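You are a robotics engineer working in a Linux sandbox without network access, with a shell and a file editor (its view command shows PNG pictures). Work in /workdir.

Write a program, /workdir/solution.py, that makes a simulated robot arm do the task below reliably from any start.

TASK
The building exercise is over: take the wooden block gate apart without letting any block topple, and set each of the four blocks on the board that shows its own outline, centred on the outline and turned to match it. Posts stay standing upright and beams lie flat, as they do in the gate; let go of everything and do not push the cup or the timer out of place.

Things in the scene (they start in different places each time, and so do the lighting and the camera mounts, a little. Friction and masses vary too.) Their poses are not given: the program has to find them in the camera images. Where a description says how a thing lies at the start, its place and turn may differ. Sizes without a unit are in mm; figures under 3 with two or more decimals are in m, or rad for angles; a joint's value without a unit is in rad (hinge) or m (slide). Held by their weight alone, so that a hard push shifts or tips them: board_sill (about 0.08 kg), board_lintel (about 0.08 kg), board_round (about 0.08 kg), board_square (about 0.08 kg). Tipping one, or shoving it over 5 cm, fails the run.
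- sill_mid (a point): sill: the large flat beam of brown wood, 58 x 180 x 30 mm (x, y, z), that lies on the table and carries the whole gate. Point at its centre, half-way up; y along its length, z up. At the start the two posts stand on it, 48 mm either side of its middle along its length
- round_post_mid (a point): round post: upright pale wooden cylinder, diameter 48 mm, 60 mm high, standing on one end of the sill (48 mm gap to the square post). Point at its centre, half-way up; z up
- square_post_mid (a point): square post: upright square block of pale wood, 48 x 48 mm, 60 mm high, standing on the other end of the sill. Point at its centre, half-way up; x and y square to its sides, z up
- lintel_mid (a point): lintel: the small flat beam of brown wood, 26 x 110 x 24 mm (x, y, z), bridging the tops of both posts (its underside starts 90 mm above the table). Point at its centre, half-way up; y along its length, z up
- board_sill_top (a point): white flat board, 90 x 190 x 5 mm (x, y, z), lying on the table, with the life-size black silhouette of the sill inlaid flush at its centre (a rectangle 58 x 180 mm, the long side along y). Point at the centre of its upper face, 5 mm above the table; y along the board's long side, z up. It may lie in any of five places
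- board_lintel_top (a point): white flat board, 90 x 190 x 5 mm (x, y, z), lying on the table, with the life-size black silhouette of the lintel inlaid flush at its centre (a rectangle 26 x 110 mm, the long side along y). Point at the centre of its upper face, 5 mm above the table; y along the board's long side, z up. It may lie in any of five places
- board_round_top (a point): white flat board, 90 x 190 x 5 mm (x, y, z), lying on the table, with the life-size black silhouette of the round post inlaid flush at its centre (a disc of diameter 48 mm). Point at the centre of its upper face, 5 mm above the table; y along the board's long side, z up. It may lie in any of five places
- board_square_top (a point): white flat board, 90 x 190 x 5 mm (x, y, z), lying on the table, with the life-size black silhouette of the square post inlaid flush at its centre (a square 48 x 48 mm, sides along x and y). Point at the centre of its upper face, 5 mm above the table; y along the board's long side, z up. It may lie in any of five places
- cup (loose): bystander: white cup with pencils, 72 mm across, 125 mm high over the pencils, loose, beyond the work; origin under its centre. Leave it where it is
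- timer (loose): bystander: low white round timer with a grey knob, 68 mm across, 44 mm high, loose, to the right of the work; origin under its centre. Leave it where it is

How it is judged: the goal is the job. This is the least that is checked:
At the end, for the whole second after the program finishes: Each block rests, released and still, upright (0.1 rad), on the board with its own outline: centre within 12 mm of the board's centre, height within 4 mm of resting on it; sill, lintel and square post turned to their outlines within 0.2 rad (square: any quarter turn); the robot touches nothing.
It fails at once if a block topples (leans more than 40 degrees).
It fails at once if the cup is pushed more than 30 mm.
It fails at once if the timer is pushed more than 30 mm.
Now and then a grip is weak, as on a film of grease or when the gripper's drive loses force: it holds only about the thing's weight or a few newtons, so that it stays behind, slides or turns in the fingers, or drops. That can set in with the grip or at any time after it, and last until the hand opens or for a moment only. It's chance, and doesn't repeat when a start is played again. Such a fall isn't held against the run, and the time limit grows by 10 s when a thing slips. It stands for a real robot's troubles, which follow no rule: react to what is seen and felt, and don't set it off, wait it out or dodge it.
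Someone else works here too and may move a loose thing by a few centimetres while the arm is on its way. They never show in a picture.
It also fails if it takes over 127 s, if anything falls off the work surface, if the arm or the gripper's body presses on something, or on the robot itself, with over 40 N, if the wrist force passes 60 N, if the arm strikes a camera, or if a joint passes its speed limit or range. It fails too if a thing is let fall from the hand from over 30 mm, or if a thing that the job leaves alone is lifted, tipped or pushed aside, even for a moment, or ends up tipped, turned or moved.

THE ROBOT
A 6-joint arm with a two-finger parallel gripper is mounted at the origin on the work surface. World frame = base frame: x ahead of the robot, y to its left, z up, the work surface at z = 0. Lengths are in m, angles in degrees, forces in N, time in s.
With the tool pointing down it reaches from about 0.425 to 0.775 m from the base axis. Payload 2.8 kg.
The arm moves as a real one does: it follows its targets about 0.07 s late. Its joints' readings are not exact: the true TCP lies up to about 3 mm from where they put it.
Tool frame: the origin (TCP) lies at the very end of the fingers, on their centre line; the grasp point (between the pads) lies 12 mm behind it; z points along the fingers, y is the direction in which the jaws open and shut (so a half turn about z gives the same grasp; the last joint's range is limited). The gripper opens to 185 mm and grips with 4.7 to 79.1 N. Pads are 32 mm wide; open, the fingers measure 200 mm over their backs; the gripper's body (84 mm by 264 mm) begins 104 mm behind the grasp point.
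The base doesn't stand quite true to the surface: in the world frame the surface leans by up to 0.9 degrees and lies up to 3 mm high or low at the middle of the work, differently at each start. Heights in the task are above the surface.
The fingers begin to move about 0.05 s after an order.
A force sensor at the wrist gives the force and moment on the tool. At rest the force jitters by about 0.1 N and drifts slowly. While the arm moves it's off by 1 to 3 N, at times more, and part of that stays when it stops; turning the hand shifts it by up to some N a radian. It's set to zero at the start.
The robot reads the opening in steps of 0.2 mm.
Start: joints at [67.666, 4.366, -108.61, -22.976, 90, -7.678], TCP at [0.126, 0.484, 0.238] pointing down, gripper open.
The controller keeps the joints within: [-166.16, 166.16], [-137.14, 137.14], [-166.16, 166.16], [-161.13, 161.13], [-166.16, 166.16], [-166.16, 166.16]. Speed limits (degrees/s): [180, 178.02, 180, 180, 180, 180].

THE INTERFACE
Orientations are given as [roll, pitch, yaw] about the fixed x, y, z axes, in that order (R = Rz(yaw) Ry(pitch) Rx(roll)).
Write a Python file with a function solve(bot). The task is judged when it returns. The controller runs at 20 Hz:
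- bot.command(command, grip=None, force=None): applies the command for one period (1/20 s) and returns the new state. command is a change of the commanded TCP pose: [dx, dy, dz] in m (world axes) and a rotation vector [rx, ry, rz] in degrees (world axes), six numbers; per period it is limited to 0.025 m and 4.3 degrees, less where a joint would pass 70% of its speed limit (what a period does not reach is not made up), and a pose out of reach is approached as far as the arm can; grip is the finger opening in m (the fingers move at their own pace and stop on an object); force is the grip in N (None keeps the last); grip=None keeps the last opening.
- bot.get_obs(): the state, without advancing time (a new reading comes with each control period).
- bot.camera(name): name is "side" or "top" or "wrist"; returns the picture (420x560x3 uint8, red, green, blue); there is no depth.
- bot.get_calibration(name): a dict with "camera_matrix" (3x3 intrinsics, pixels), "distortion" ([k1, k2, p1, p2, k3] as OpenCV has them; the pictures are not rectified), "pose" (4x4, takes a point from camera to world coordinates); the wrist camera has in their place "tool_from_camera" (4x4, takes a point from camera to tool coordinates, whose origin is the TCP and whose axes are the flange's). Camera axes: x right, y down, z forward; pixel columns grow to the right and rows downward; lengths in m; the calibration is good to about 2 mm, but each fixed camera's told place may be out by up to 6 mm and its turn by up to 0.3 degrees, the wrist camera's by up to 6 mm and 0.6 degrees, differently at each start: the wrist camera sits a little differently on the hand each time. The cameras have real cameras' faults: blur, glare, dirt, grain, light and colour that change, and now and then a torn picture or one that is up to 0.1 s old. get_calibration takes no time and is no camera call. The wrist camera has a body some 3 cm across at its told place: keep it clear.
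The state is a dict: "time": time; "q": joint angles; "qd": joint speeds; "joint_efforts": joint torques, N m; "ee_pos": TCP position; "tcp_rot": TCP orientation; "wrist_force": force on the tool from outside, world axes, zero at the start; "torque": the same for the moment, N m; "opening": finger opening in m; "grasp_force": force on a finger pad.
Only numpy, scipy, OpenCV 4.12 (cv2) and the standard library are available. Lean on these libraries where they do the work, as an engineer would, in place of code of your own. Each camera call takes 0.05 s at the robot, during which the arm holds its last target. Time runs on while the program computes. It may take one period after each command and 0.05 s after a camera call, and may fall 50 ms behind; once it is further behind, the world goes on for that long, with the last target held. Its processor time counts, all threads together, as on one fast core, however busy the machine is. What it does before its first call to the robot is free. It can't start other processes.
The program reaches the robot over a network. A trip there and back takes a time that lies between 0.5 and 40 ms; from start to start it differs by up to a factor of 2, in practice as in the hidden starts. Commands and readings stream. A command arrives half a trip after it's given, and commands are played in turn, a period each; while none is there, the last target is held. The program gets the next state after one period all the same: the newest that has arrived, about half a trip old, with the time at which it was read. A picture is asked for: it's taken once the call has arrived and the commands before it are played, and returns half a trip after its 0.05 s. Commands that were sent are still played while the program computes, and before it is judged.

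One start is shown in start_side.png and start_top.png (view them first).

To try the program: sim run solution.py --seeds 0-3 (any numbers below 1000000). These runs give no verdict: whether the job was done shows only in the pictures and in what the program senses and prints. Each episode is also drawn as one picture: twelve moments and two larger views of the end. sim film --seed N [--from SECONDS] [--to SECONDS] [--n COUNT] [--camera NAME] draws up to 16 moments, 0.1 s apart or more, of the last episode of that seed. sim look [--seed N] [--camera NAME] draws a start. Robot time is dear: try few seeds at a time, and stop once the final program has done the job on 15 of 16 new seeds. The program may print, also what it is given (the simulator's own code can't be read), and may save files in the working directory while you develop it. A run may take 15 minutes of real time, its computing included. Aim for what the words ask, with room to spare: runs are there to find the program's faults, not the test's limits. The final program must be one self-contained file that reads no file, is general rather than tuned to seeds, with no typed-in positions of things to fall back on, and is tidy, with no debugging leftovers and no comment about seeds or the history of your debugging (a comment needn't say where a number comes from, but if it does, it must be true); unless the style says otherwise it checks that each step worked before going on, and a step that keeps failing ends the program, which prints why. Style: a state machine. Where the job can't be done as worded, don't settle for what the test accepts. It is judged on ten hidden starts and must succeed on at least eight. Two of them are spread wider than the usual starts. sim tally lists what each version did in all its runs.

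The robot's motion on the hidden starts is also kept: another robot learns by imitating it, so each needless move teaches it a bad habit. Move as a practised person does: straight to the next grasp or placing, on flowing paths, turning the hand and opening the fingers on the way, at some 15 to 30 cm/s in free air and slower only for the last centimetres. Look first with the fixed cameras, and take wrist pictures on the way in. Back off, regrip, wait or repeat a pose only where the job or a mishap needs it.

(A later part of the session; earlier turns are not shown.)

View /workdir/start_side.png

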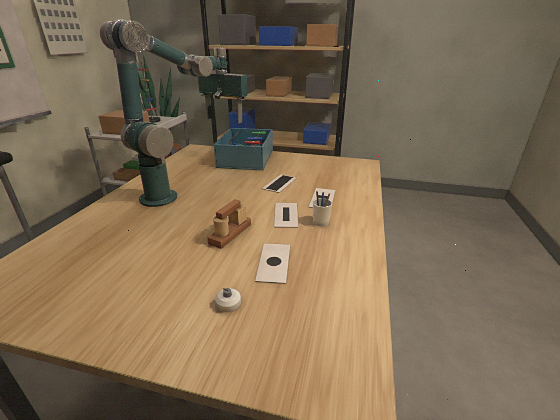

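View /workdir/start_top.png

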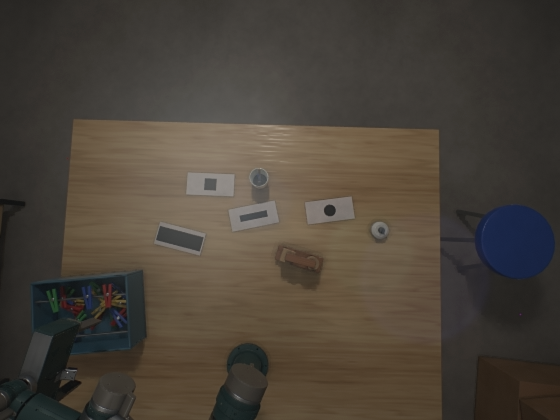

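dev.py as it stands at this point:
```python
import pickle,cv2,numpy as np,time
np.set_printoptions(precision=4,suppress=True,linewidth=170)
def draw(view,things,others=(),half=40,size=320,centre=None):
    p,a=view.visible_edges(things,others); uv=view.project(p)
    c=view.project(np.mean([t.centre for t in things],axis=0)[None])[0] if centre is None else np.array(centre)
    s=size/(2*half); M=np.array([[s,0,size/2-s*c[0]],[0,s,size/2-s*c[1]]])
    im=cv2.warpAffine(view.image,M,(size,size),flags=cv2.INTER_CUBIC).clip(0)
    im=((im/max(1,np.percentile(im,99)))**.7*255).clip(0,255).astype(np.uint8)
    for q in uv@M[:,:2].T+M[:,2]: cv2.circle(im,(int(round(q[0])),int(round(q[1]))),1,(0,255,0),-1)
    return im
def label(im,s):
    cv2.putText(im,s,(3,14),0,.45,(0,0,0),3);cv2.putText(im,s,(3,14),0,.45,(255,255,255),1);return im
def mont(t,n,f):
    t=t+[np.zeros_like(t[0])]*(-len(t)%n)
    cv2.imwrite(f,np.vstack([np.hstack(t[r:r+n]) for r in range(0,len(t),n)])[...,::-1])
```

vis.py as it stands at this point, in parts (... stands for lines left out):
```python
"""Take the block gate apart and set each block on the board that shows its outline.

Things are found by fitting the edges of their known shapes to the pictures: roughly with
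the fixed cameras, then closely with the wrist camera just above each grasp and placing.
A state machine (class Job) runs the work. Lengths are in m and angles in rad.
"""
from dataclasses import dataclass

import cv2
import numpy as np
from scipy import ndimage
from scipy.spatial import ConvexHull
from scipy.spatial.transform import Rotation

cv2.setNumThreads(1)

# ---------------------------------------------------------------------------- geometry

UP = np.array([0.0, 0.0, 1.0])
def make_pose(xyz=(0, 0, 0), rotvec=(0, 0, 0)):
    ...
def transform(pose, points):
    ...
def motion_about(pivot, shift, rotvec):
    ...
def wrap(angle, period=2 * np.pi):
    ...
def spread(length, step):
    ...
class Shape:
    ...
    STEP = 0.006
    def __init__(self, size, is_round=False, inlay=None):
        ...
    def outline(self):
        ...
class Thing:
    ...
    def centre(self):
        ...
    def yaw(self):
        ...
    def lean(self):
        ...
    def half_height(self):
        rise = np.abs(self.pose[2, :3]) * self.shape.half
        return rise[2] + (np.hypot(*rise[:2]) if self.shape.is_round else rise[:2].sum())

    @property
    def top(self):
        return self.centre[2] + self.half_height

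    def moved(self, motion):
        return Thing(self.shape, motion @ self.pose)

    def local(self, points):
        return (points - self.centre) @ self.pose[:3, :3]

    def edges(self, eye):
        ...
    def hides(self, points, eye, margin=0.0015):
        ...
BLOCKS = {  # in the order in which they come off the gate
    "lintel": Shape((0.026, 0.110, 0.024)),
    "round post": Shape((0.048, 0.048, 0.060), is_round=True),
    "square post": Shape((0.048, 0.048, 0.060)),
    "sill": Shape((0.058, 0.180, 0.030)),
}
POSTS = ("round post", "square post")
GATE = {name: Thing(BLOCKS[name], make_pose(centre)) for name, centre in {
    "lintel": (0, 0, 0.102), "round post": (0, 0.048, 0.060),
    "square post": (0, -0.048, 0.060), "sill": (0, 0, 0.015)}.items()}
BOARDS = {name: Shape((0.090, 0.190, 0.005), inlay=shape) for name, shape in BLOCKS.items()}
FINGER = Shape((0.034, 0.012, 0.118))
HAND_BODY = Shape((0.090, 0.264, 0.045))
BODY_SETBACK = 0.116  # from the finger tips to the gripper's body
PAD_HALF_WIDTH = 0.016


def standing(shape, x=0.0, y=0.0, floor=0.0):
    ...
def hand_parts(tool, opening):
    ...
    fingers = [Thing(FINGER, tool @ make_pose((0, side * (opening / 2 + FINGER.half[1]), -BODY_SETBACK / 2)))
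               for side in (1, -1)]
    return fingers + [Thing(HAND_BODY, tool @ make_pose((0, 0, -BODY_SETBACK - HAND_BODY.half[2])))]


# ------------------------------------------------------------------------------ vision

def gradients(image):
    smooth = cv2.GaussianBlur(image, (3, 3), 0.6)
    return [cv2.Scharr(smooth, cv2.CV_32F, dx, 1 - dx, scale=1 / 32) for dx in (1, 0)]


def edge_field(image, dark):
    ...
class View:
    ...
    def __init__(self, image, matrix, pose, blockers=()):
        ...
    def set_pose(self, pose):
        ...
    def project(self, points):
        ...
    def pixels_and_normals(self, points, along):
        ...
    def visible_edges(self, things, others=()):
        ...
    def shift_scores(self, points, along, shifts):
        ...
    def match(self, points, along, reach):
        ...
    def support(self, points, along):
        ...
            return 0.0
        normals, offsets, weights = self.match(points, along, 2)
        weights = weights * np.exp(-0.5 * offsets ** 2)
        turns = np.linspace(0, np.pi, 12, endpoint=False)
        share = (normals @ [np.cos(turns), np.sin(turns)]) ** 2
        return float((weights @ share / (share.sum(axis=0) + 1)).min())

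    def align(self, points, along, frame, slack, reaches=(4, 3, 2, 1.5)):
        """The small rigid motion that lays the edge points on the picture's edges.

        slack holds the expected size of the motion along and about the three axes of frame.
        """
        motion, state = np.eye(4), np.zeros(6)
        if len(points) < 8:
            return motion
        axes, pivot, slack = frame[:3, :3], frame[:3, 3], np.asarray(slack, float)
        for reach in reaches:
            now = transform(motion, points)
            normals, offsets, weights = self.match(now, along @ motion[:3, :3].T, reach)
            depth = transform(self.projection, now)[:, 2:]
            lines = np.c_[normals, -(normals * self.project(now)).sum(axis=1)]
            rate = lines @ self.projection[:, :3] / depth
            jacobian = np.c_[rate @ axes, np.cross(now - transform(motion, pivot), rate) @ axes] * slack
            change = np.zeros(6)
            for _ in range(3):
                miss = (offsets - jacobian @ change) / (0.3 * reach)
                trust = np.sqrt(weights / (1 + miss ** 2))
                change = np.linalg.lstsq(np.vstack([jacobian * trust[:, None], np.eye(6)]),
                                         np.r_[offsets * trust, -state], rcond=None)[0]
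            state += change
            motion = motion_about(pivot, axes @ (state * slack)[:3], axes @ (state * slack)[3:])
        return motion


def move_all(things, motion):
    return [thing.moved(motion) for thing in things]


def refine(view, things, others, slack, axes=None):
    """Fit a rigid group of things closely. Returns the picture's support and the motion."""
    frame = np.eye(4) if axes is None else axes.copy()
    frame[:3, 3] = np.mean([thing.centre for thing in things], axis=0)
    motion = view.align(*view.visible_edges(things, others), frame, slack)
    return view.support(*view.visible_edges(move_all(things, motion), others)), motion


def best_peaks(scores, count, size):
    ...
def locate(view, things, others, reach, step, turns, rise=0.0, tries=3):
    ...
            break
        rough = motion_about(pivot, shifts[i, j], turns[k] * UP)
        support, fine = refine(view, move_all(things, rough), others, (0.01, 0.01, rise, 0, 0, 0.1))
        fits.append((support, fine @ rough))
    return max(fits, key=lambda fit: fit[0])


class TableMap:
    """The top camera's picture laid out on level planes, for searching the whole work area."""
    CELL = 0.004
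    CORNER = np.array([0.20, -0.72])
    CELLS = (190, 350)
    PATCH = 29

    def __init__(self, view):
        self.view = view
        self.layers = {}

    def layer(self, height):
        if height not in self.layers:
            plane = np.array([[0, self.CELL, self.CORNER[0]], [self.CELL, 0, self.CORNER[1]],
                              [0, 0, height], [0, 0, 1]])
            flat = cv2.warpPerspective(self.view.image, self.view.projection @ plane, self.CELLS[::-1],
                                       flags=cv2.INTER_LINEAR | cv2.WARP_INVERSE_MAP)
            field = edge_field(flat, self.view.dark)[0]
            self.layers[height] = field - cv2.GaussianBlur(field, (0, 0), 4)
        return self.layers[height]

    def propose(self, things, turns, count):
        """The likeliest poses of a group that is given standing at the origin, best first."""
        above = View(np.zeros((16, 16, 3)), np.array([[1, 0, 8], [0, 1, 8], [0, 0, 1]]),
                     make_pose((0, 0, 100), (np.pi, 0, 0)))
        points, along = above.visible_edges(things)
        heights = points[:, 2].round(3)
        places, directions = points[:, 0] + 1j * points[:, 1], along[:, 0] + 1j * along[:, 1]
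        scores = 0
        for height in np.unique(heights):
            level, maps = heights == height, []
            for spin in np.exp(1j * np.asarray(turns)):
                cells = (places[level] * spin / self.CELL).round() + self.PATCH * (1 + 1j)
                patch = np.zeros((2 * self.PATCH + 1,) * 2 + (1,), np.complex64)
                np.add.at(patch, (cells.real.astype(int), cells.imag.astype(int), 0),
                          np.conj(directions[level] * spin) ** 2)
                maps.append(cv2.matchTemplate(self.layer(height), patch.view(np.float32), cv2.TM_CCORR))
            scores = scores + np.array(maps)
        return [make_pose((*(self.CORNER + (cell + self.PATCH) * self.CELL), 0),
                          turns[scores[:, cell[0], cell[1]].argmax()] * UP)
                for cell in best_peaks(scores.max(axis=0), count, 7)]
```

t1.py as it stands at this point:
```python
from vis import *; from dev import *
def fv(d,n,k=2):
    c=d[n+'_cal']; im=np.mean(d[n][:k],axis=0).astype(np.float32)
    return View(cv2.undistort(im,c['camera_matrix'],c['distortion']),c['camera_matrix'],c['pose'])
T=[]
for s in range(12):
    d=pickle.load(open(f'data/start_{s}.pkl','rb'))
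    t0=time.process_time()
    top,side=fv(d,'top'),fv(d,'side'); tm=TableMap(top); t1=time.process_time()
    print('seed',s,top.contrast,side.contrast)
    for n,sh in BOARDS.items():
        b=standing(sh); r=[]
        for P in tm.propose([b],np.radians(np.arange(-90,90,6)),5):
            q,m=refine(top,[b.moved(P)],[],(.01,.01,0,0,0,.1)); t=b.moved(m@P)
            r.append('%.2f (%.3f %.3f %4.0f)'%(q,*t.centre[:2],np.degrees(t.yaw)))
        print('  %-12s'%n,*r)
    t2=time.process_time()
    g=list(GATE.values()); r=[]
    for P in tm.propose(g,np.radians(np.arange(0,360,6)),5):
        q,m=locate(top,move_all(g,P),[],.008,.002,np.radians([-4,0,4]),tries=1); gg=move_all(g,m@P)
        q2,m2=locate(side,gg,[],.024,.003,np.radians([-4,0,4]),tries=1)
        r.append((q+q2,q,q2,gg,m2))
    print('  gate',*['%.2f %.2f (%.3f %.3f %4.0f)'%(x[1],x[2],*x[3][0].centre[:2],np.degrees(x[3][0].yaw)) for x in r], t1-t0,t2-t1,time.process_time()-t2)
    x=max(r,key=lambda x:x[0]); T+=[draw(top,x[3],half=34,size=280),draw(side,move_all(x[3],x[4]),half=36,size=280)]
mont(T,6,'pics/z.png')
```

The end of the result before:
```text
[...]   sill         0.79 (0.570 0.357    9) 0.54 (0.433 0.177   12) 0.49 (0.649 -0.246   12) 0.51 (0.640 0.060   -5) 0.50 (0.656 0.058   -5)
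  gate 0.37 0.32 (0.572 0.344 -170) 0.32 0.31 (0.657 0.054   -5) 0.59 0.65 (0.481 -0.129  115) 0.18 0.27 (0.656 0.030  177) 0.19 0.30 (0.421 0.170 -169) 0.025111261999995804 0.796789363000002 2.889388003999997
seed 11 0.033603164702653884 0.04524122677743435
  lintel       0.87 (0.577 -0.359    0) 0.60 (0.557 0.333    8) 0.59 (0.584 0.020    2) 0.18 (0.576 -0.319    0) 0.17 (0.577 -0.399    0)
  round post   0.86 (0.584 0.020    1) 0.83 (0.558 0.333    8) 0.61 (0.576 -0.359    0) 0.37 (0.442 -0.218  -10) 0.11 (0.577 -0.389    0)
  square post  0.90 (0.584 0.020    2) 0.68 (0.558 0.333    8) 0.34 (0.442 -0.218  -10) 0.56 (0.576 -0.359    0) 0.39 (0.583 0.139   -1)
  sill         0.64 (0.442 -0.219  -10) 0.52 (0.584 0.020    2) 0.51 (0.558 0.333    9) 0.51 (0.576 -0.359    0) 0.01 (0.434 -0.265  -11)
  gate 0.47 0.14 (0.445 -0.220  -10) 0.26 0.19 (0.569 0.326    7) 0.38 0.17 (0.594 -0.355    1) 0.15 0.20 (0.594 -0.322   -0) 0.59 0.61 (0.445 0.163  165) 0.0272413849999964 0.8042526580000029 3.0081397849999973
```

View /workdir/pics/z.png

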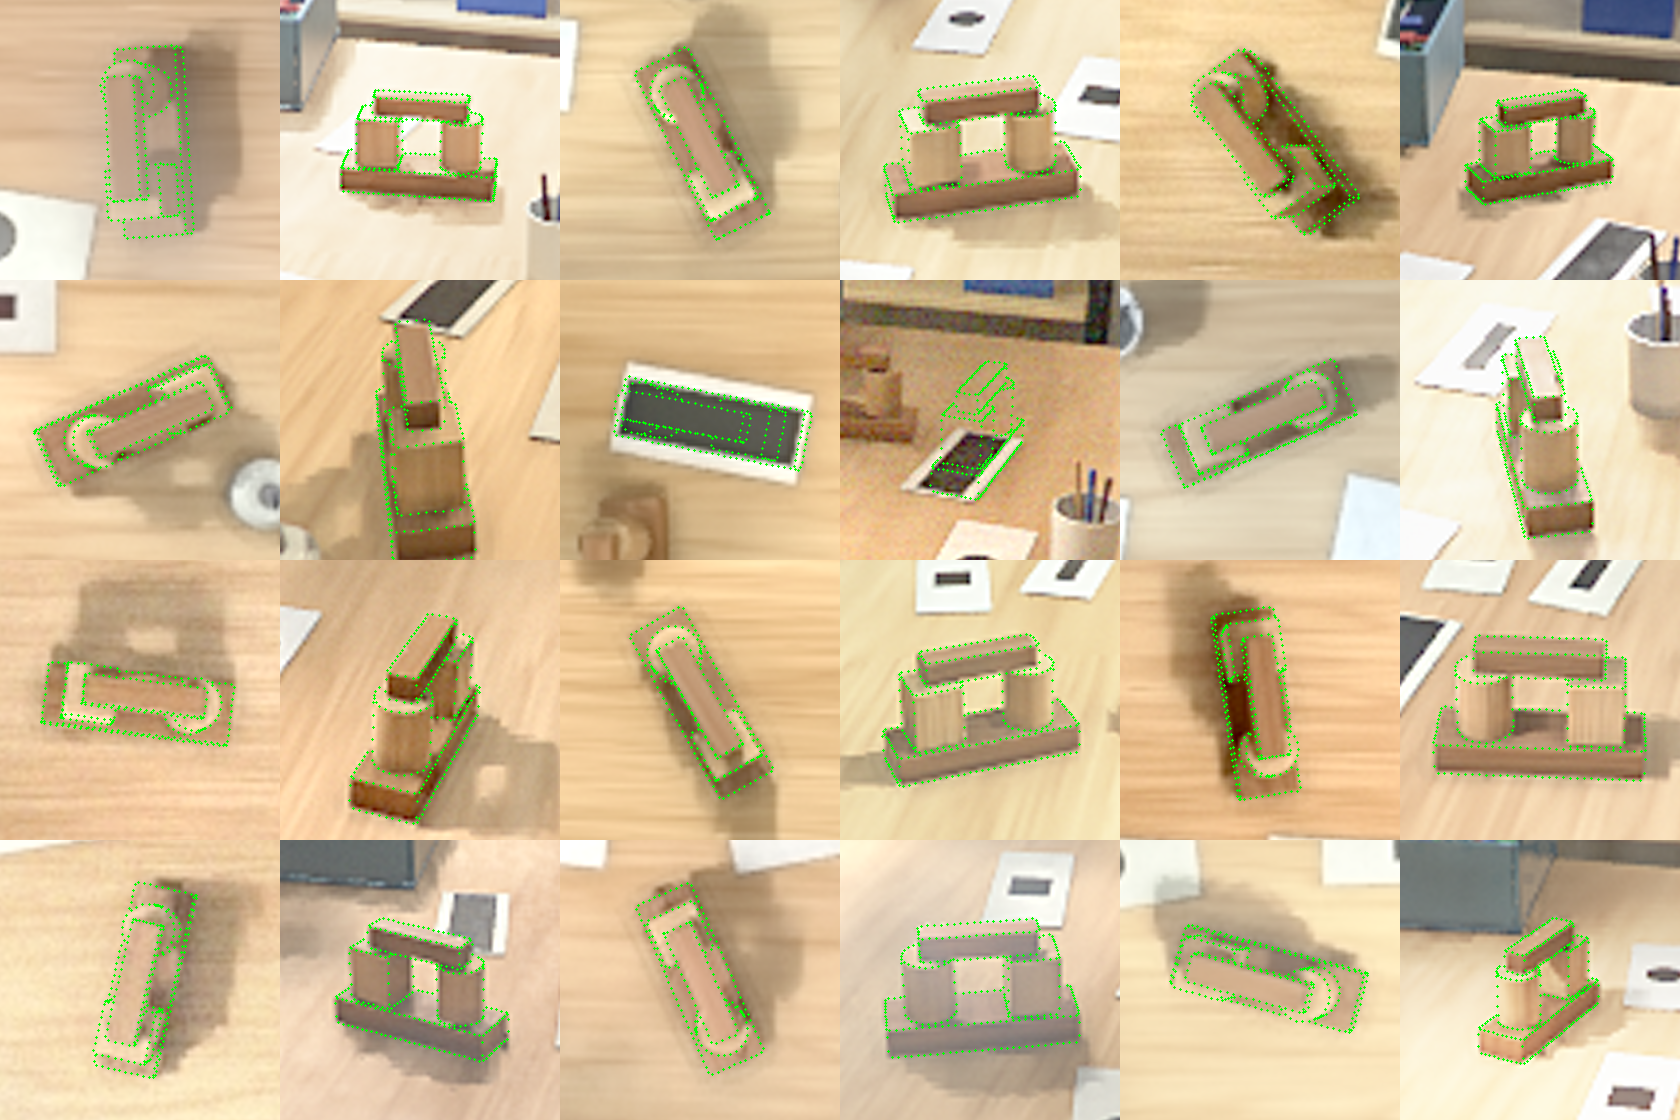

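```bash
cd /workdir; python3 - <<'E'
s=open('vis.py').read()
s=s[:s.index('class TableMap:')]
s=s.replace("from scipy import ndimage\n","from scipy import ndimage\nfrom scipy.optimize import linear_sum_assignment\n")
s=s.replace("FINGER = Shape","""BYSTANDERS = {  # the round body that shows in pictures, and the height over all
    "cup": (Shape((0.072, 0.072, 0.080), is_round=True), 0.125),
    "timer": (Shape((0.068, 0.068, 0.022), is_round=True), 0.044),
}
FINGER = Shape""")
s+='''class TableMap:
    """The top camera's picture laid out on level planes, for searching all that is within reach."""
    CELL = 0.004
    CORNER = np.array([0.18, -0.80])
    CELLS = np.array([225, 380])
    RIM = 28
    DIRECTIONS = 12

    def __init__(self, view, known=()):
        self.view = view
        self.layers = {}
        self.free = np.ones(view.field.shape, np.float32)
        for thing in known:
            pixels = view.project(transform(thing.pose, thing.shape.samples[:, 0]))
            cv2.fillConvexPoly(self.free, cv2.convexHull(pixels.round().astype(np.int32)), 0)
        self.free = cv2.erode(self.free, np.ones((5, 5)))

    def layer(self, height):
        """Edge strength on the plane at that height, one map for each direction."""
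        if height not in self.layers:
            plane = np.array([[0, self.CELL, self.CORNER[0]], [self.CELL, 0, self.CORNER[1]],
                              [0, 0, height], [0, 0, 1]])
            flat, free = (cv2.warpPerspective(image, self.view.projection @ plane, self.CELLS[::-1],
                                              flags=cv2.INTER_LINEAR | cv2.WARP_INVERSE_MAP)
                          for image in (self.view.image, self.free))
            cosine, sine = (part * free for part in cv2.split(edge_field(flat, self.view.dark)[0]))
            self.layers[height] = [cv2.addWeighted(cosine, np.cos(a), sine, -np.sin(a), 0)
                                   for a in np.linspace(0, 2 * np.pi, self.DIRECTIONS, endpoint=False)]
        return self.layers[height]

    def propose(self, things, turns, count):
        """The likeliest poses of a group that is given standing at the origin, best first."""
        above = View(np.zeros((16, 16, 3)), np.array([[1, 0, 8], [0, 1, 8], [0, 0, 1]]),
                     make_pose((0, 0, 100), (np.pi, 0, 0)))
        points, along = above.visible_edges(things)
        rows, columns = self.CELLS - 2 * self.RIM
        layers = [self.layer(height) for height in points[:, 2].round(3)]
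        scores = np.zeros((len(turns), rows, columns), np.float32)
        for score, turn in zip(scores, turns):
            cells = (transform(make_pose(rotvec=turn * UP), points) / self.CELL).round().astype(int) + self.RIM
            ways = ((np.arctan2(along[:, 1], along[:, 0]) + turn) * self.DIRECTIONS / np.pi).round().astype(int)
            for layer, (i, j, _), way in zip(layers, cells.tolist(), ways % self.DIRECTIONS):
                score += layer[way][i:i + rows, j:j + columns]
        return [make_pose((*(self.CORNER + (cell + self.RIM) * self.CELL), 0),
                          turns[scores[:, cell[0], cell[1]].argmax()] * UP)
                for cell in best_peaks(scores.max(axis=0), count, 21)]


ON_TABLE = (0.01, 0.01, 0, 0, 0, 0.1)


def find_boards(top):
    """Each board by name, with the picture's support for it."""
    table, places = TableMap(top), []
    boards = [standing(shape) for shape in BOARDS.values()]
    for board in boards:
        for pose in table.propose([board], np.radians(np.arange(-90, 90, 7.5)), 3):
            if all(np.linalg.norm(pose[:3, 3] - other[:3, 3]) > 0.008 for other in places):
                places.append(pose)
    fits = [[refine(top, [board.moved(pose)], [], ON_TABLE) for pose in places] for board in boards]
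    _, chosen = linear_sum_assignment([[support for support, _ in row] for row in fits], maximize=True)
    return {name: (row[k][0], board.moved(row[k][1] @ places[k]))
            for name, board, row, k in zip(BOARDS, boards, fits, chosen)}


def find_standing(top, side, things, known, turns):
    """Support and pose of a group that stands somewhere on the table, by both fixed cameras."""
    fits = []
    near_turns = np.radians([-5, 0, 5]) if len(turns) > 1 else turns
    for pose in TableMap(top, known).propose(things, turns, 4):
        from_top, motion = locate(top, move_all(things, pose), [], 0.012, 0.003, near_turns, tries=1)
        pose = motion @ pose
        from_side, _ = locate(side, move_all(things, pose), [], 0.028, 0.004, near_turns, tries=1)
        fits.append(((from_top + from_side) / 2, pose))
    return max(fits, key=lambda fit: fit[0])


def calibrate_mount(view, opening):
    """Support and motion that lay the pads' outlines on a wrist picture posed in the tool frame."""
    points, along = [], []
    for y in (-opening / 2, opening / 2):
        tip, flank = spread(1.7 * PAD_HALF_WIDTH, 0.002), spread(0.036, 0.002) - 0.020
        points += [(x, y, 0) for x in tip] + [(-PAD_HALF_WIDTH, y, z) for z in flank]
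        along += [(1, 0, 0)] * len(tip) + [(0, 0, 1)] * len(flank)
    points, along = np.array(points), np.array(along, float)
    shifts = np.mgrid[-6:7, -6:7, -4:5].reshape(3, -1).T * 0.0015
    rough = make_pose(shifts[view.shift_scores(points, along, shifts).argmax()])
    motion = view.align(transform(rough, points), along, make_pose(view.eye), [0.006] * 3 + [0.008] * 3) @ rough
    return view.support(transform(motion, points), along), motion
'''
open('vis.py','w').write(s)
E
cat > t1.py <<'E'
from vis import *; from dev import *
def fv(d,n,k=2):
    c=d[n+'_cal']; im=np.mean(d[n][:k],axis=0).astype(np.float32)
    return View(cv2.undistort(im,c['camera_matrix'],c['distortion']),c['camera_matrix'],c.get('pose',c.get('tool_from_camera')))
T=[]
for s in range(12):
    d=pickle.load(open(f'data/start_{s}.pkl','rb'))
    t0=time.process_time()
    top,side=fv(d,'top'),fv(d,'side')
    B=find_boards(top); t1=time.process_time(); known=[b for _,b in B.values()]
    g=list(GATE.values()); q,P=find_standing(top,side,g,known,np.radians(np.arange(0,360,7.5))); t2=time.process_time()
    known+=move_all(g,P)
    print(s,np.array([x[0] for x in B.values()]),'gate %.2f'%q,P[:2,3],round(np.degrees(known[-1].yaw)),end=' ')
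    for n,(sh,h) in BYSTANDERS.items():
        q,P=find_standing(top,side,[standing(sh)],known,[0.]); t=standing(sh).moved(P); known.append(t); print(n,'%.2f'%q,P[:2,3],end=' ')
        T+=[draw(top,[t],half=22,size=200),draw(side,[t],half=26,size=200)]
    print('%.2f %.2f %.2f'%(t1-t0,t2-t1,time.process_time()-t2))
    for k in range(2):
        c=d['wrist_cal'];q,M=calibrate_mount(View(d['wrist'][k],c['camera_matrix'],c['tool_from_camera']),d['obs']['opening'])
        print('      mount %.2f'%q,M[:3,3]*1000,np.degrees(cv2.Rodrigues(M[:3,:3])[0].ravel()),end='')
    print()
mont(T,8,'pics/z.png')
d=pickle.load(open(f'data/start_0.pkl','rb'));top,side,w=fv(d,'top'),fv(d,'side'),fv(d,'wrist')
o=d['obs'];w.set_pose(make_pose(o['ee_pos'],Rotation.from_euler('xyz',o['tcp_rot'],degrees=True).as_rotvec())@d['wrist_cal']['tool_from_camera'])
for a,b in(((133,273),(454,212)),((134,349),(283,272))):
    X=cv2.triangulatePoints(top.projection,w.projection,np.array(a,float),np.array(b,float)).ravel();print(X[:3]/X[3],side.project((X[:3]/X[3])[None]))
E
OPENBLAS_NUM_THREADS=1 python3 t1.py
```

View /workdir/pics/z.png

```text
0 [0.9115 0.9105 0.9354 0.7626] gate 0.53 [0.557  0.2376] 94 cup 0.53 [0.746  0.0395] timer 0.68 [ 0.4931 -0.5166] 0.33 0.26 0.08
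      mount 0.93 [-3.0951  1.3159 -2.9518] [ 0.2463 -0.0147 -0.3406]      mount 0.93 [-3.1054  1.3185 -2.9358] [ 0.2515 -0.0176 -0.343 ]
1 [0.9122 0.8943 0.8878 0.753 ] gate 0.63 [ 0.5959 -0.0475] -65 cup 0.54 [ 0.7831 -0.0431] timer 0.66 [ 0.3916 -0.4601] 0.34 0.24 0.08
      mount 0.88 [-2.8285 -4.0663 -1.2586] [ 0.1398 -0.0134 -0.1956]      mount 0.88 [-2.8124 -4.0601 -1.2313] [ 0.1442 -0.0191 -0.1958]
2 [0.8759 0.8866 0.9386 0.6726] gate 0.64 [0.5264 0.3496] -52 cup 0.52 [ 0.7405 -0.0157] timer 0.70 [ 0.4633 -0.4518] 0.28 0.23 0.07
      mount 0.94 [-4.3461  1.2799 -0.1365] [-0.1387  0.0084  0.2209]      mount 0.94 [-4.3449  1.2784 -0.1395] [-0.1415  0.0068  0.2186]
3 [0.8454 0.8326 0.8141 0.6214] gate 0.68 [ 0.5188 -0.3266] 25 cup 0.48 [ 0.7704 -0.0376] timer 0.57 [ 0.4511 -0.4586] 0.29 0.24 0.07
      mount 0.94 [ 0.0378 -0.0965 -3.2464] [ 0.1541 -0.0373 -0.129 ]      mount 0.93 [ 0.0368 -0.0992 -3.2215] [ 0.1533 -0.0398 -0.1294]
4 [0.8996 0.9231 0.9424 0.8321] gate 0.58 [0.432  0.3332] -87 cup 0.59 [0.7695 0.0287] timer 0.56 [ 0.4691 -0.4582] 0.29 0.23 0.08
      mount 0.94 [1.4959 0.1214 3.3291] [ 0.2182 -0.0165 -0.3246]      mount 0.94 [1.4843 0.1236 3.3377] [ 0.2156 -0.0175 -0.3246]
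5 [0.874  0.9306 0.8776 0.7351] gate 0.68 [ 0.5891 -0.1552] -158 cup 0.61 [ 0.6859 -0.008 ] timer 0.57 [ 0.5321 -0.5092] 0.28 0.23 0.07
      mount 0.89 [3.8951 1.5615 2.018 ] [-0.0575 -0.0031  0.1945]      mount 0.89 [3.8896 1.5552 2.0213] [-0.0606 -0.0117  0.1997]
6 [0.9012 0.9027 0.9298 0.7687] gate 0.66 [ 0.6483 -0.199 ] 174 cup 0.63 [0.7912 0.0953] timer 0.63 [ 0.4618 -0.5073] 0.29 0.24 0.08
      mount 0.92 [-0.2523  1.6991 -5.5179] [ 0.1544 -0.0164 -0.2387]      mount 0.91 [-0.1892  1.7146 -5.5968] [ 0.1604 -0.0224 -0.2245]
7 [0.9465 0.9006 0.9353 0.8366] gate 0.66 [ 0.5593 -0.0923] -59 cup 0.54 [0.7712 0.0155] timer 0.67 [ 0.47   -0.4914] 0.27 0.23 0.07
      mount 0.91 [-0.5088 -1.1106 -2.5071] [ 0.1016 -0.0466 -0.2333]      mount 0.91 [-0.506  -1.1146 -2.4915] [ 0.1053 -0.0539 -0.2336]
8 [0.9123 0.9248 0.9334 0.6605] gate 0.72 [ 0.6268 -0.2119] 100 cup 0.65 [ 0.7801 -0.018 ] timer 0.59 [ 0.3889 -0.4991] 0.29 0.23 0.07
      mount 0.93 [-1.4688 -1.5543 -2.3724] [-0.1668 -0.      0.2536]      mount 0.93 [-1.5093 -1.5455 -2.3092] [-0.1574 -0.0024  0.2549]
9 [0.8942 0.8344 0.8747 0.736 ] gate 0.53 [0.4812 0.0618] -104 cup 0.63 [ 0.7325 -0.0345] timer 0.68 [ 0.4538 -0.4885] 0.28 0.23 0.08
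      mount 0.93 [ 0.4146  2.7202 -2.5226] [ 0.0158  0.0552 -0.0242]      mount 0.93 [ 0.3862  2.7207 -2.5268] [ 0.0165  0.0554 -0.029 ]
10 [0.9027 0.8769 0.9185 0.8073] gate 0.63 [ 0.4815 -0.129 ] 115 cup 0.62 [ 0.7525 -0.0685] timer 0.61 [ 0.497  -0.4819] 0.28 0.23 0.07
      mount 0.94 [-3.2439 -4.1838  2.1126] [ 0.1932 -0.014  -0.3006]      mount 0.94 [-3.2465 -4.1801  2.1032] [ 0.1911 -0.0162 -0.2984]
11 [0.8697 0.834  0.9012 0.6337] gate 0.60 [0.445  0.1632] 165 cup 0.64 [ 0.743  -0.0024] timer 0.60 [ 0.4626 -0.4837] 0.28 0.22 0.07
      mount 0.94 [-4.4327  2.6204  0.6071] [-0.124  -0.0009  0.1641]      mount 0.94 [-4.4283  2.6202  0.6089] [-0.1236 -0.0003  0.166 ]
[0.3618 0.4171 0.1194] [[261.2648 150.138 ]]
[0.1036 0.3978 0.1413] [[211.8516 143.1241]]
```

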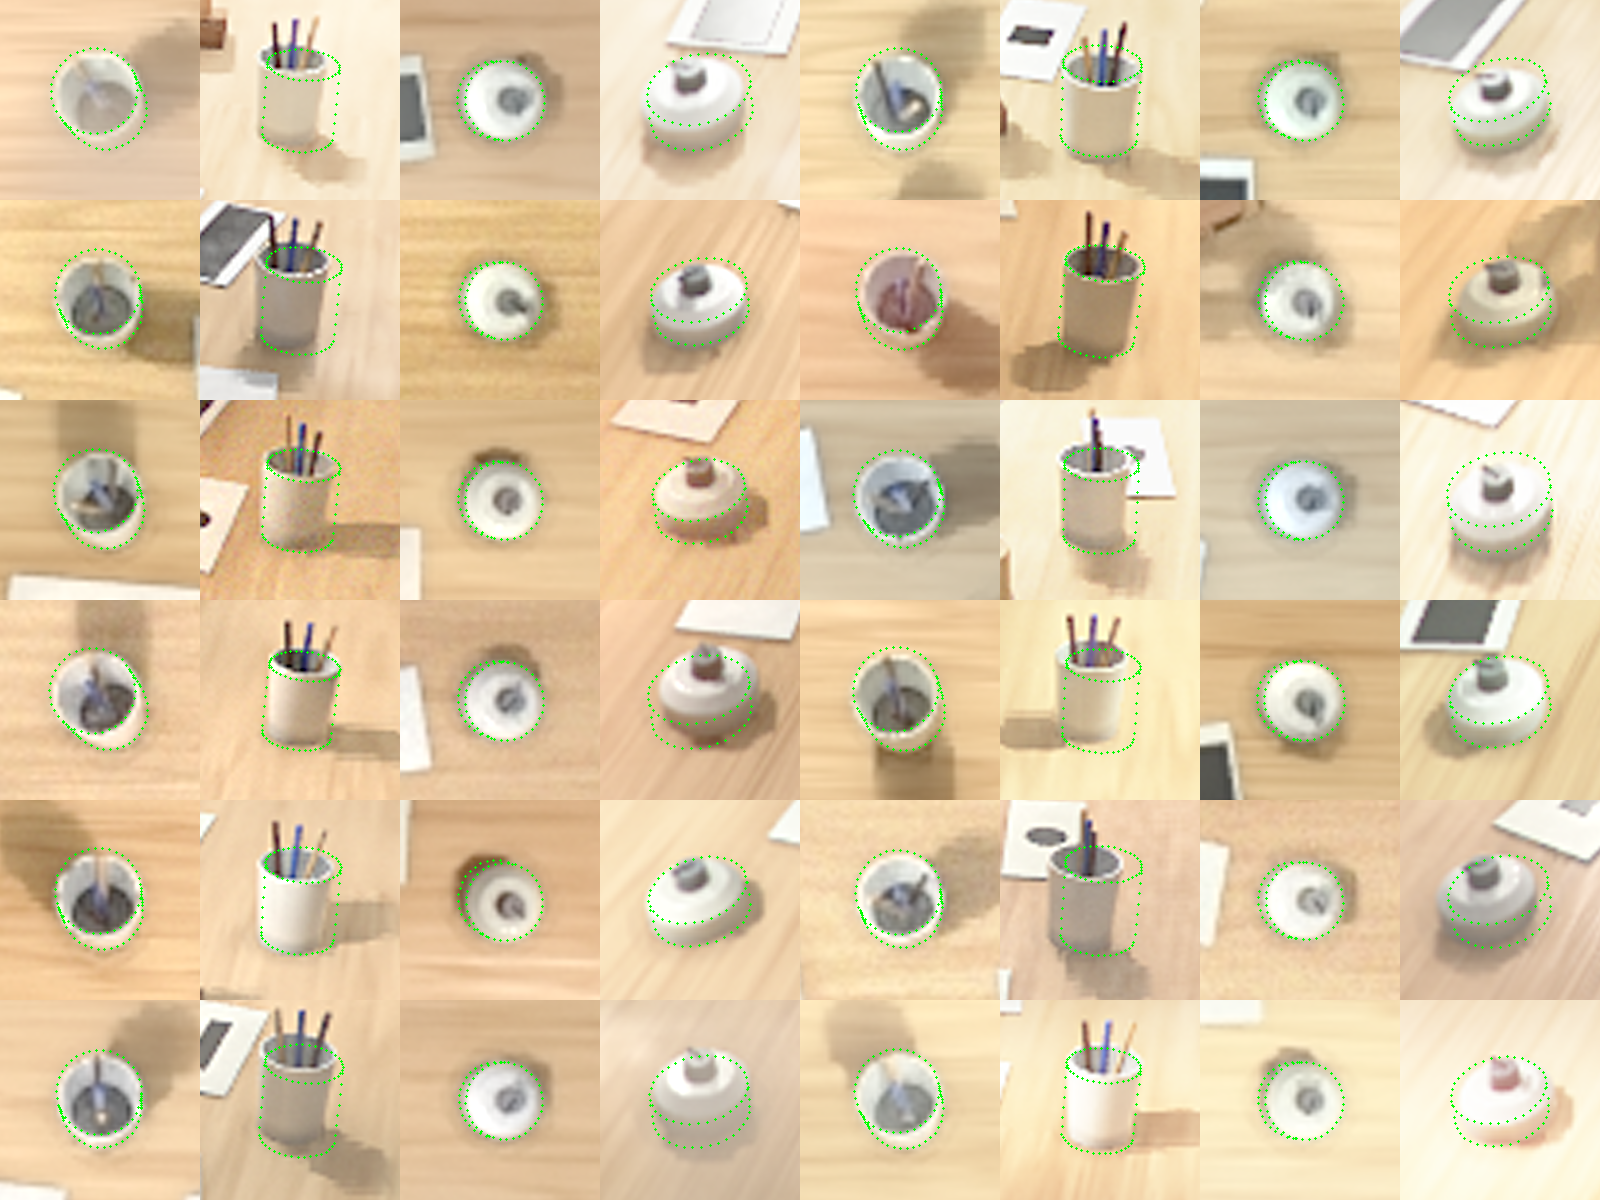

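```bash
cd /workdir; cat > t2.py <<'E'
from vis import *; from dev import *
def fv(d,n,k=3):
    c=d[n+'_cal']; im=np.mean(d[n][:k],axis=0).astype(np.float32)
    return View(cv2.undistort(im,c['camera_matrix'],c['distortion']),c['camera_matrix'],c.get('pose',c.get('tool_from_camera')))
d=pickle.load(open(f'data/start_7.pkl','rb'));top,side=fv(d,'top'),fv(d,'side')
T=[cv2.resize(side.image[40:180,180:320],None,fx=6,fy=6,interpolation=cv2.INTER_CUBIC),cv2.resize(top.image[240:380,30:170]*1.5,None,fx=6,fy=6,interpolation=cv2.INTER_CUBIC)]
mont([t.clip(0,255).astype(np.uint8) for t in T],2,'pics/z.png')
E
python3 t2.py
```

View /workdir/pics/z.png

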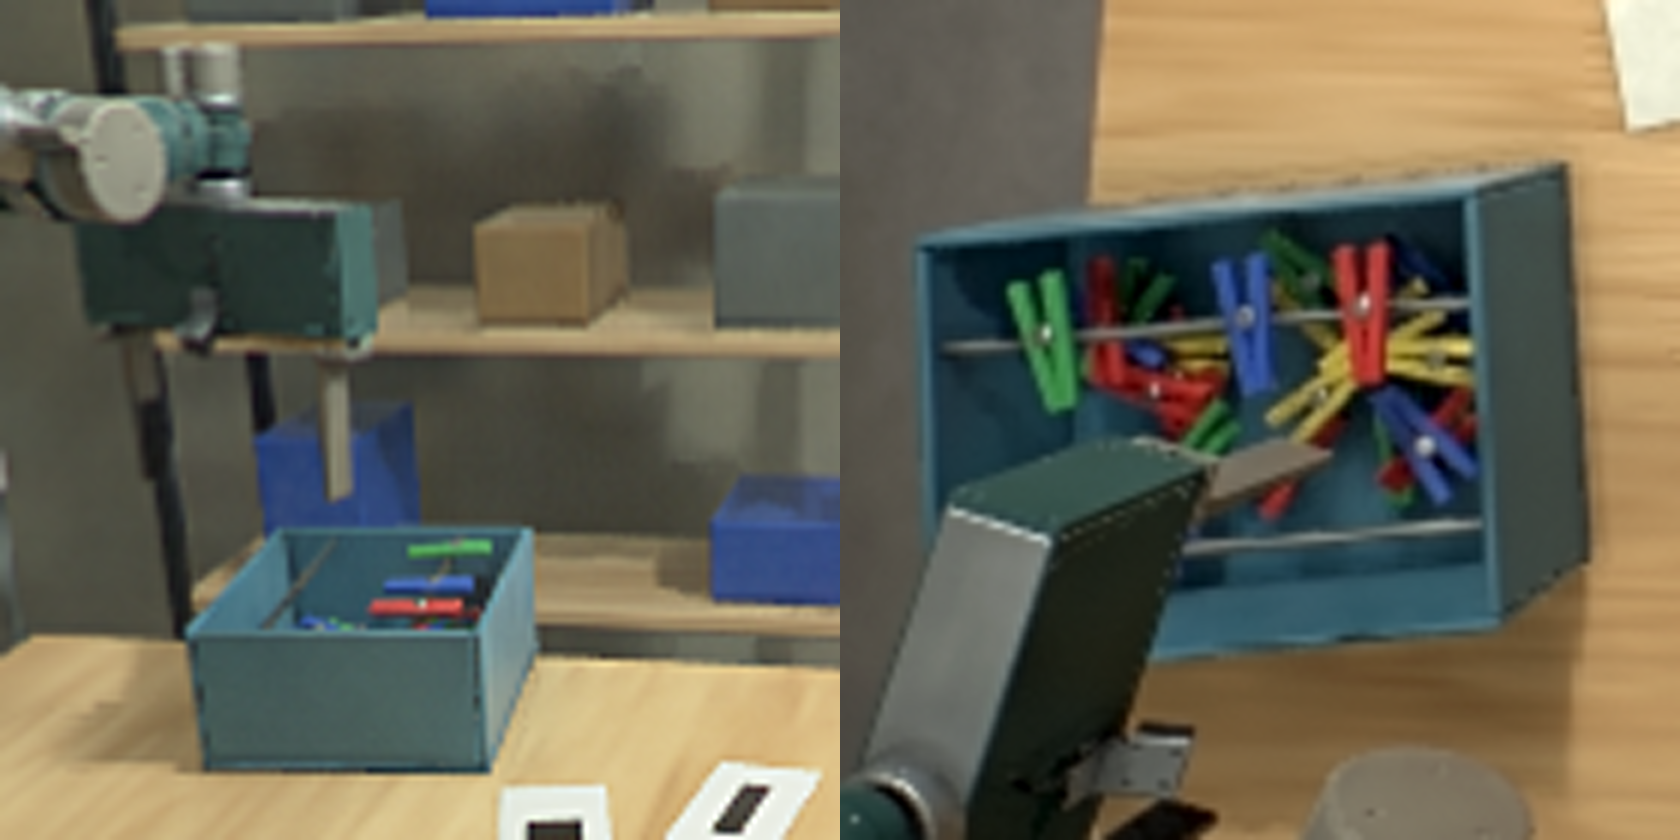

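```bash
cd /workdir; cat >> t2.py <<'E'
for a,b in(((1476,192),(482,634)),((1500,628),(188,634)),((1565,162),(490,772)),((1590,560),(205,770)),((916,238),(533,528))):
    a=(np.array(a)-[840,0]+.5)/6-.5+[30,240];b=(np.array(b)+.5)/6-.5+[180,40]
    X=cv2.triangulatePoints(top.projection,side.projection,a,b).ravel();print(X[:3]/X[3])
E
python3 t2.py
```

```text
[0.3432 0.4208 0.1353]
[0.091  0.3901 0.1324]
[0.3462 0.4225 0.0106]
[0.0912 0.3908 0.0077]
[0.3043 0.7547 0.1395]
```

```bash
cd /workdir; python3 - <<'E'
s=open('vis.py').read()
a=s.index('def refine(');b=s.index('class TableMap:')
s=s[:a]+'''def middle(things):
    return np.mean([thing.centre for thing in things], axis=0)


def refine(view, things, others, slack, axes=np.eye(3)):
    """Fit a rigid group of things closely. Returns the picture's support and the motion."""
    motion = view.align(*view.visible_edges(things, others), middle(things), slack, axes)
    return view.support(*view.visible_edges(move_all(things, motion), others)), motion


def best_peaks(scores, count, size):
    peaks = np.argwhere(scores == ndimage.maximum_filter(scores, size))
    return peaks[np.argsort(-scores[tuple(peaks.T)])[:count]]


def fan(limit, step):
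    """Turns from -limit to limit, both given in degrees."""
    return np.radians(np.arange(-limit, limit + step / 2, step))


def locate(view, things, others, reach, step, turns, slack=ON_TABLE, axes=np.eye(3), tries=3):
    """Search for a rigid group near where it is thought to be. Returns support and motion.

    The group is shifted along the first two of the axes and turned about the third.
    """
    points, along = view.visible_edges(things, others)
    if len(points) < 8:
        return 0.0, np.eye(4)
    thin = slice(None, None, 1 + len(points) // 100)
    pivot = middle(things)
    line = step * np.arange(-round(reach / step), round(reach / step) + 1)
    shifts = line[:, None, None] * axes[:, 0] + line[:, None] * axes[:, 1]
    scores = []
    for turn in turns:
        motion = motion_about(pivot, 0, turn * axes[:, 2])
        scores.append(view.shift_scores(transform(motion, points[thin]), along[thin] @ motion[:3, :3].T,
                                        shifts.reshape(-1, 3)).reshape(shifts.shape[:2]))
    scores, fits = np.array(scores), []
    for k, i, j in best_peaks(scores, tries, 3):
        if fits and scores[k, i, j] < 0.75 * scores.max():
            break
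        rough = motion_about(pivot, shifts[i, j], turns[k] * axes[:, 2])
        support, fine = refine(view, move_all(things, rough), others, slack, axes)
        fits.append((support, fine @ rough))
    return max(fits, key=lambda fit: fit[0])


'''+s[b:]
s=s.replace("ON_TABLE = (0.01, 0.01, 0, 0, 0, 0.1)\n\n\n","")
s=s.replace("def gradients(",'''# How freely a fit may shift a thing along, and turn it about, three axes.
ON_TABLE = (0.01, 0.01, 0, 0, 0, 0.1)
NEAR_TABLE = (0.01, 0.01, 0.003, 0, 0, 0.1)


def gradients(''')
s=s.replace("def align(self, points, along, frame, slack, reaches","def align(self, points, along, pivot, slack, axes=np.eye(3), reaches")
s=s.replace("the three axes of frame","the axes through the pivot").replace("axes, pivot, slack = frame[:3, :3], frame[:3, 3], np.asarray(slack, float)","slack = np.asarray(slack, float)")
s=s.replace("along, make_pose(view.eye), [","along, view.eye, [")
s=s.replace("from scipy.spatial import ConvexHull\n","from scipy.spatial import ConvexHull\n").replace("from dataclasses import dataclass\n","from collections import Counter\nfrom dataclasses import dataclass\nfrom enum import Enum, auto\n")
a=s.index('class TableMap:');b=s.index('    def propose(')
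s=s[:a]+'''# The grid of maps of the table: rows run along x and columns along y.
CELL = 0.004
GRID_CORNER = np.array([0.10, -0.80])
GRID_SIZE = np.array([245, 380])


def lay_flat(view, image, height):
    """An image of that view, resampled on the grid at the given height."""
    plane = np.array([[0, CELL, GRID_CORNER[0]], [CELL, 0, GRID_CORNER[1]], [0, 0, height], [0, 0, 1]])
    return cv2.warpPerspective(image, view.projection @ plane, GRID_SIZE[::-1],
                               flags=cv2.INTER_LINEAR | cv2.WARP_INVERSE_MAP)


def mask_out(view, things):
    """An image that is 0 on the things and 1 elsewhere."""
    mask = np.ones(view.field.shape, np.float32)
    for thing in things:
        cv2.fillConvexPoly(mask, cv2.convexHull(view.project(thing.points).round().astype(np.int32)), 0)
    return cv2.erode(mask, np.ones((5, 5)))


class TableMap:
    """The top camera's picture laid out on level planes, for searching all that is within reach."""
    RIM = 28
    DIRECTIONS = 12

    def __init__(self, view, mask):
        self.view = view
        self.mask = mask
        self.layers = {}

    def layer(self, height):
        """Edge strength on the plane at that height, one map for each direction."""
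        if height not in self.layers:
            field, _ = edge_field(lay_flat(self.view, self.view.image, height), self.view.dark)
            cosine, sine = np.array(cv2.split(field)) * lay_flat(self.view, self.mask, height)
            self.layers[height] = [cv2.addWeighted(cosine, np.cos(a), sine, -np.sin(a), 0)
                                   for a in np.linspace(0, 2 * np.pi, self.DIRECTIONS, endpoint=False)]
        return self.layers[height]

'''+s[b:]
s=s.replace("self.CELLS","GRID_SIZE").replace("self.CELL","CELL").replace("self.CORNER","GRID_CORNER")
s=s.replace('def find_boards(top):','''def find_clutter(top):
    """An image that is 1 on broad blue things, which are no part of the job: chiefly the crate."""
    red, _, blue = cv2.split(cv2.GaussianBlur(top.image, (0, 0), 1.2) + top.dark)
    mask = cv2.morphologyEx(np.uint8(blue > 1.15 * red), cv2.MORPH_OPEN, np.ones((3, 3)))
    _, labels, stats, _ = cv2.connectedComponentsWithStats(mask)
    clutter = np.zeros(mask.shape, np.float32)
    for label in 1 + np.flatnonzero(stats[1:, cv2.CC_STAT_AREA] > 1500):
        cv2.fillConvexPoly(clutter, cv2.convexHull(cv2.findNonZero(np.uint8(labels == label))), 1)
    return cv2.dilate(clutter, np.ones((5, 5)))


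def find_boards(top, mask):''').replace("TableMap(top), []","TableMap(top, mask), []")
s=s.replace("def find_standing(top, side, things, known, turns)","def find_standing(top, side, things, mask, turns)").replace("TableMap(top, known)","TableMap(top, mask)")
s=s.replace("np.radians([-5, 0, 5])","fan(5, 5)")
s=s.replace('''    def moved(self, motion):''','''    @property
    def bottom(self):
        return self.centre[2] - self.half_height

    @property
    def points(self):
        return transform(self.pose, self.shape.samples[:, 0])

    def moved(self, motion):''')
open('vis.py','w').write(s)
E
cat > t3.py <<'E'
from vis import *; from dev import *
def fv(d,n,k=2):
    c=d[n+'_cal']; im=np.mean(d[n][:k],axis=0).astype(np.float32)
    return View(cv2.undistort(im,c['camera_matrix'],c['distortion']),c['camera_matrix'],c.get('pose',c.get('tool_from_camera')))
T=[]
for s in range(12):
    d=pickle.load(open(f'data/start_{s}.pkl','rb'));top=fv(d,'top')
    c=find_clutter(top); im=top.image.clip(0,255).astype(np.uint8)
    cv2.drawContours(im,cv2.findContours(np.uint8(c),cv2.RETR_LIST,1)[0],-1,(0,255,0));T.append(im)
    B=find_boards(top,np.ones_like(c))
    r,_,b=cv2.split(cv2.GaussianBlur(top.image,(0,0),1.2)+3);L=np.log(b/r)
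    u=top.project(transform(B['round post'][1].pose,np.array([[0,.06,0],[0,-.06,0]]))).astype(int)
    w=top.project(np.array([[.3,.415,.06],[.2,.405,.06],[.34,.43,.125],[.2,.405,.125]])).astype(int)
    print(s,np.array([x[0] for x in B.values()]),'table',np.median(lay_flat(top,L,0)),'white',L[u[:,1],u[:,0]],'crate',L[w[:,1],w[:,0]])
mont(T,3,'pics/z.png')
E
OPENBLAS_NUM_THREADS=1 python3 t3.py
```

```text
0 [0.9115 0.9105 0.9354 0.7626] table -0.44379848 white [-0.0456 -0.0521] crate [-0.1146 -0.0761  0.2496  0.031 ]
1 [0.9122 0.8943 0.8878 0.753 ] table -0.4402659 white [0.044  0.0348] crate [-0.025  -0.1383  0.0143 -0.1146]
2 [0.8759 0.8866 0.9386 0.6726] table -0.6018094 white [-0.0823 -0.0732] crate [-0.1596 -0.2359  0.3157  0.0408]
3 [0.8454 0.8326 0.8141 0.6214] table -0.50162995 white [-0.1278 -0.1225] crate [-0.2324 -0.1138  0.1204  0.3174]
4 [0.8996 0.9231 0.9424 0.8321] table -0.58149225 white [-0.1129 -0.114 ] crate [0.183  0.1683 0.2911 0.2376]
5 [0.874  0.9306 0.8776 0.7351] table -0.27796108 white [0.0866 0.0985] crate [0.033  0.1086 0.3428 0.2832]
6 [0.9012 0.9027 0.9298 0.7687] table -0.5019958 white [-0.039  -0.0263] crate [0.0887 0.1007 0.0379 0.323 ]
7 [0.9465 0.9006 0.9353 0.8366] table -0.5837618 white [-0.0971 -0.0969] crate [0.09   0.0576 0.1705 0.2235]
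8 [0.9123 0.9248 0.9334 0.6605] table -0.62793994 white [-0.1194 -0.1202] crate [0.4463 0.4811 0.5812 0.5473]
9 [0.8942 0.8344 0.8747 0.736 ] table -0.43720824 white [-0.0445 -0.0476] crate [-0.0351 -0.0651  0.222   0.0707]
10 [0.9027 0.8769 0.9185 0.8073] table -0.48736733 white [-0.0413 -0.0356] crate [-0.0768 -0.0547  0.2559  0.0593]
11 [0.8697 0.834  0.9012 0.6337] table -0.38651404 white [-0.0619 -0.0576] crate [ 0.032  -0.0181 -0.087   0.0681]
```

```bash
cd /workdir; python3 - <<'E'
s=open('vis.py').read()
a=s.index('def find_clutter(');b=s.index('def find_boards(')
s=s[:a]+'''def find_clutter(top):
    """An image that is 1 on broad dark areas without the colour of wood: the crate, the floor."""
    red, green, blue = cv2.split(cv2.log(cv2.GaussianBlur(top.image, (0, 0), 1.2) + 3))
    coolness = (green + blue) / 2 - red
    table_red, table_coolness = (np.median(lay_flat(top, image, 0)[::4, ::4]) for image in (red, coolness))
    mask = np.uint8((coolness > table_coolness + 0.2) & (red < table_red - 0.2))
    outlines, _ = cv2.findContours(mask, cv2.RETR_LIST, cv2.CHAIN_APPROX_SIMPLE)
    broad = [outline for outline in outlines if cv2.contourArea(outline) > 3000]
    return cv2.dilate(cv2.drawContours(np.zeros_like(red), broad, -1, 1, cv2.FILLED), np.ones((5, 5)))


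'''+s[b:]
open('vis.py','w').write(s)
E
OPENBLAS_NUM_THREADS=1 python3 t3.py >/dev/null; python3 -c "
import cv2;cv2.imwrite('pics/z.png',cv2.resize(cv2.imread('pics/z.png'),None,fx=.7,fy=.7,interpolation=cv2.INTER_AREA))"
```

View /workdir/pics/z.png

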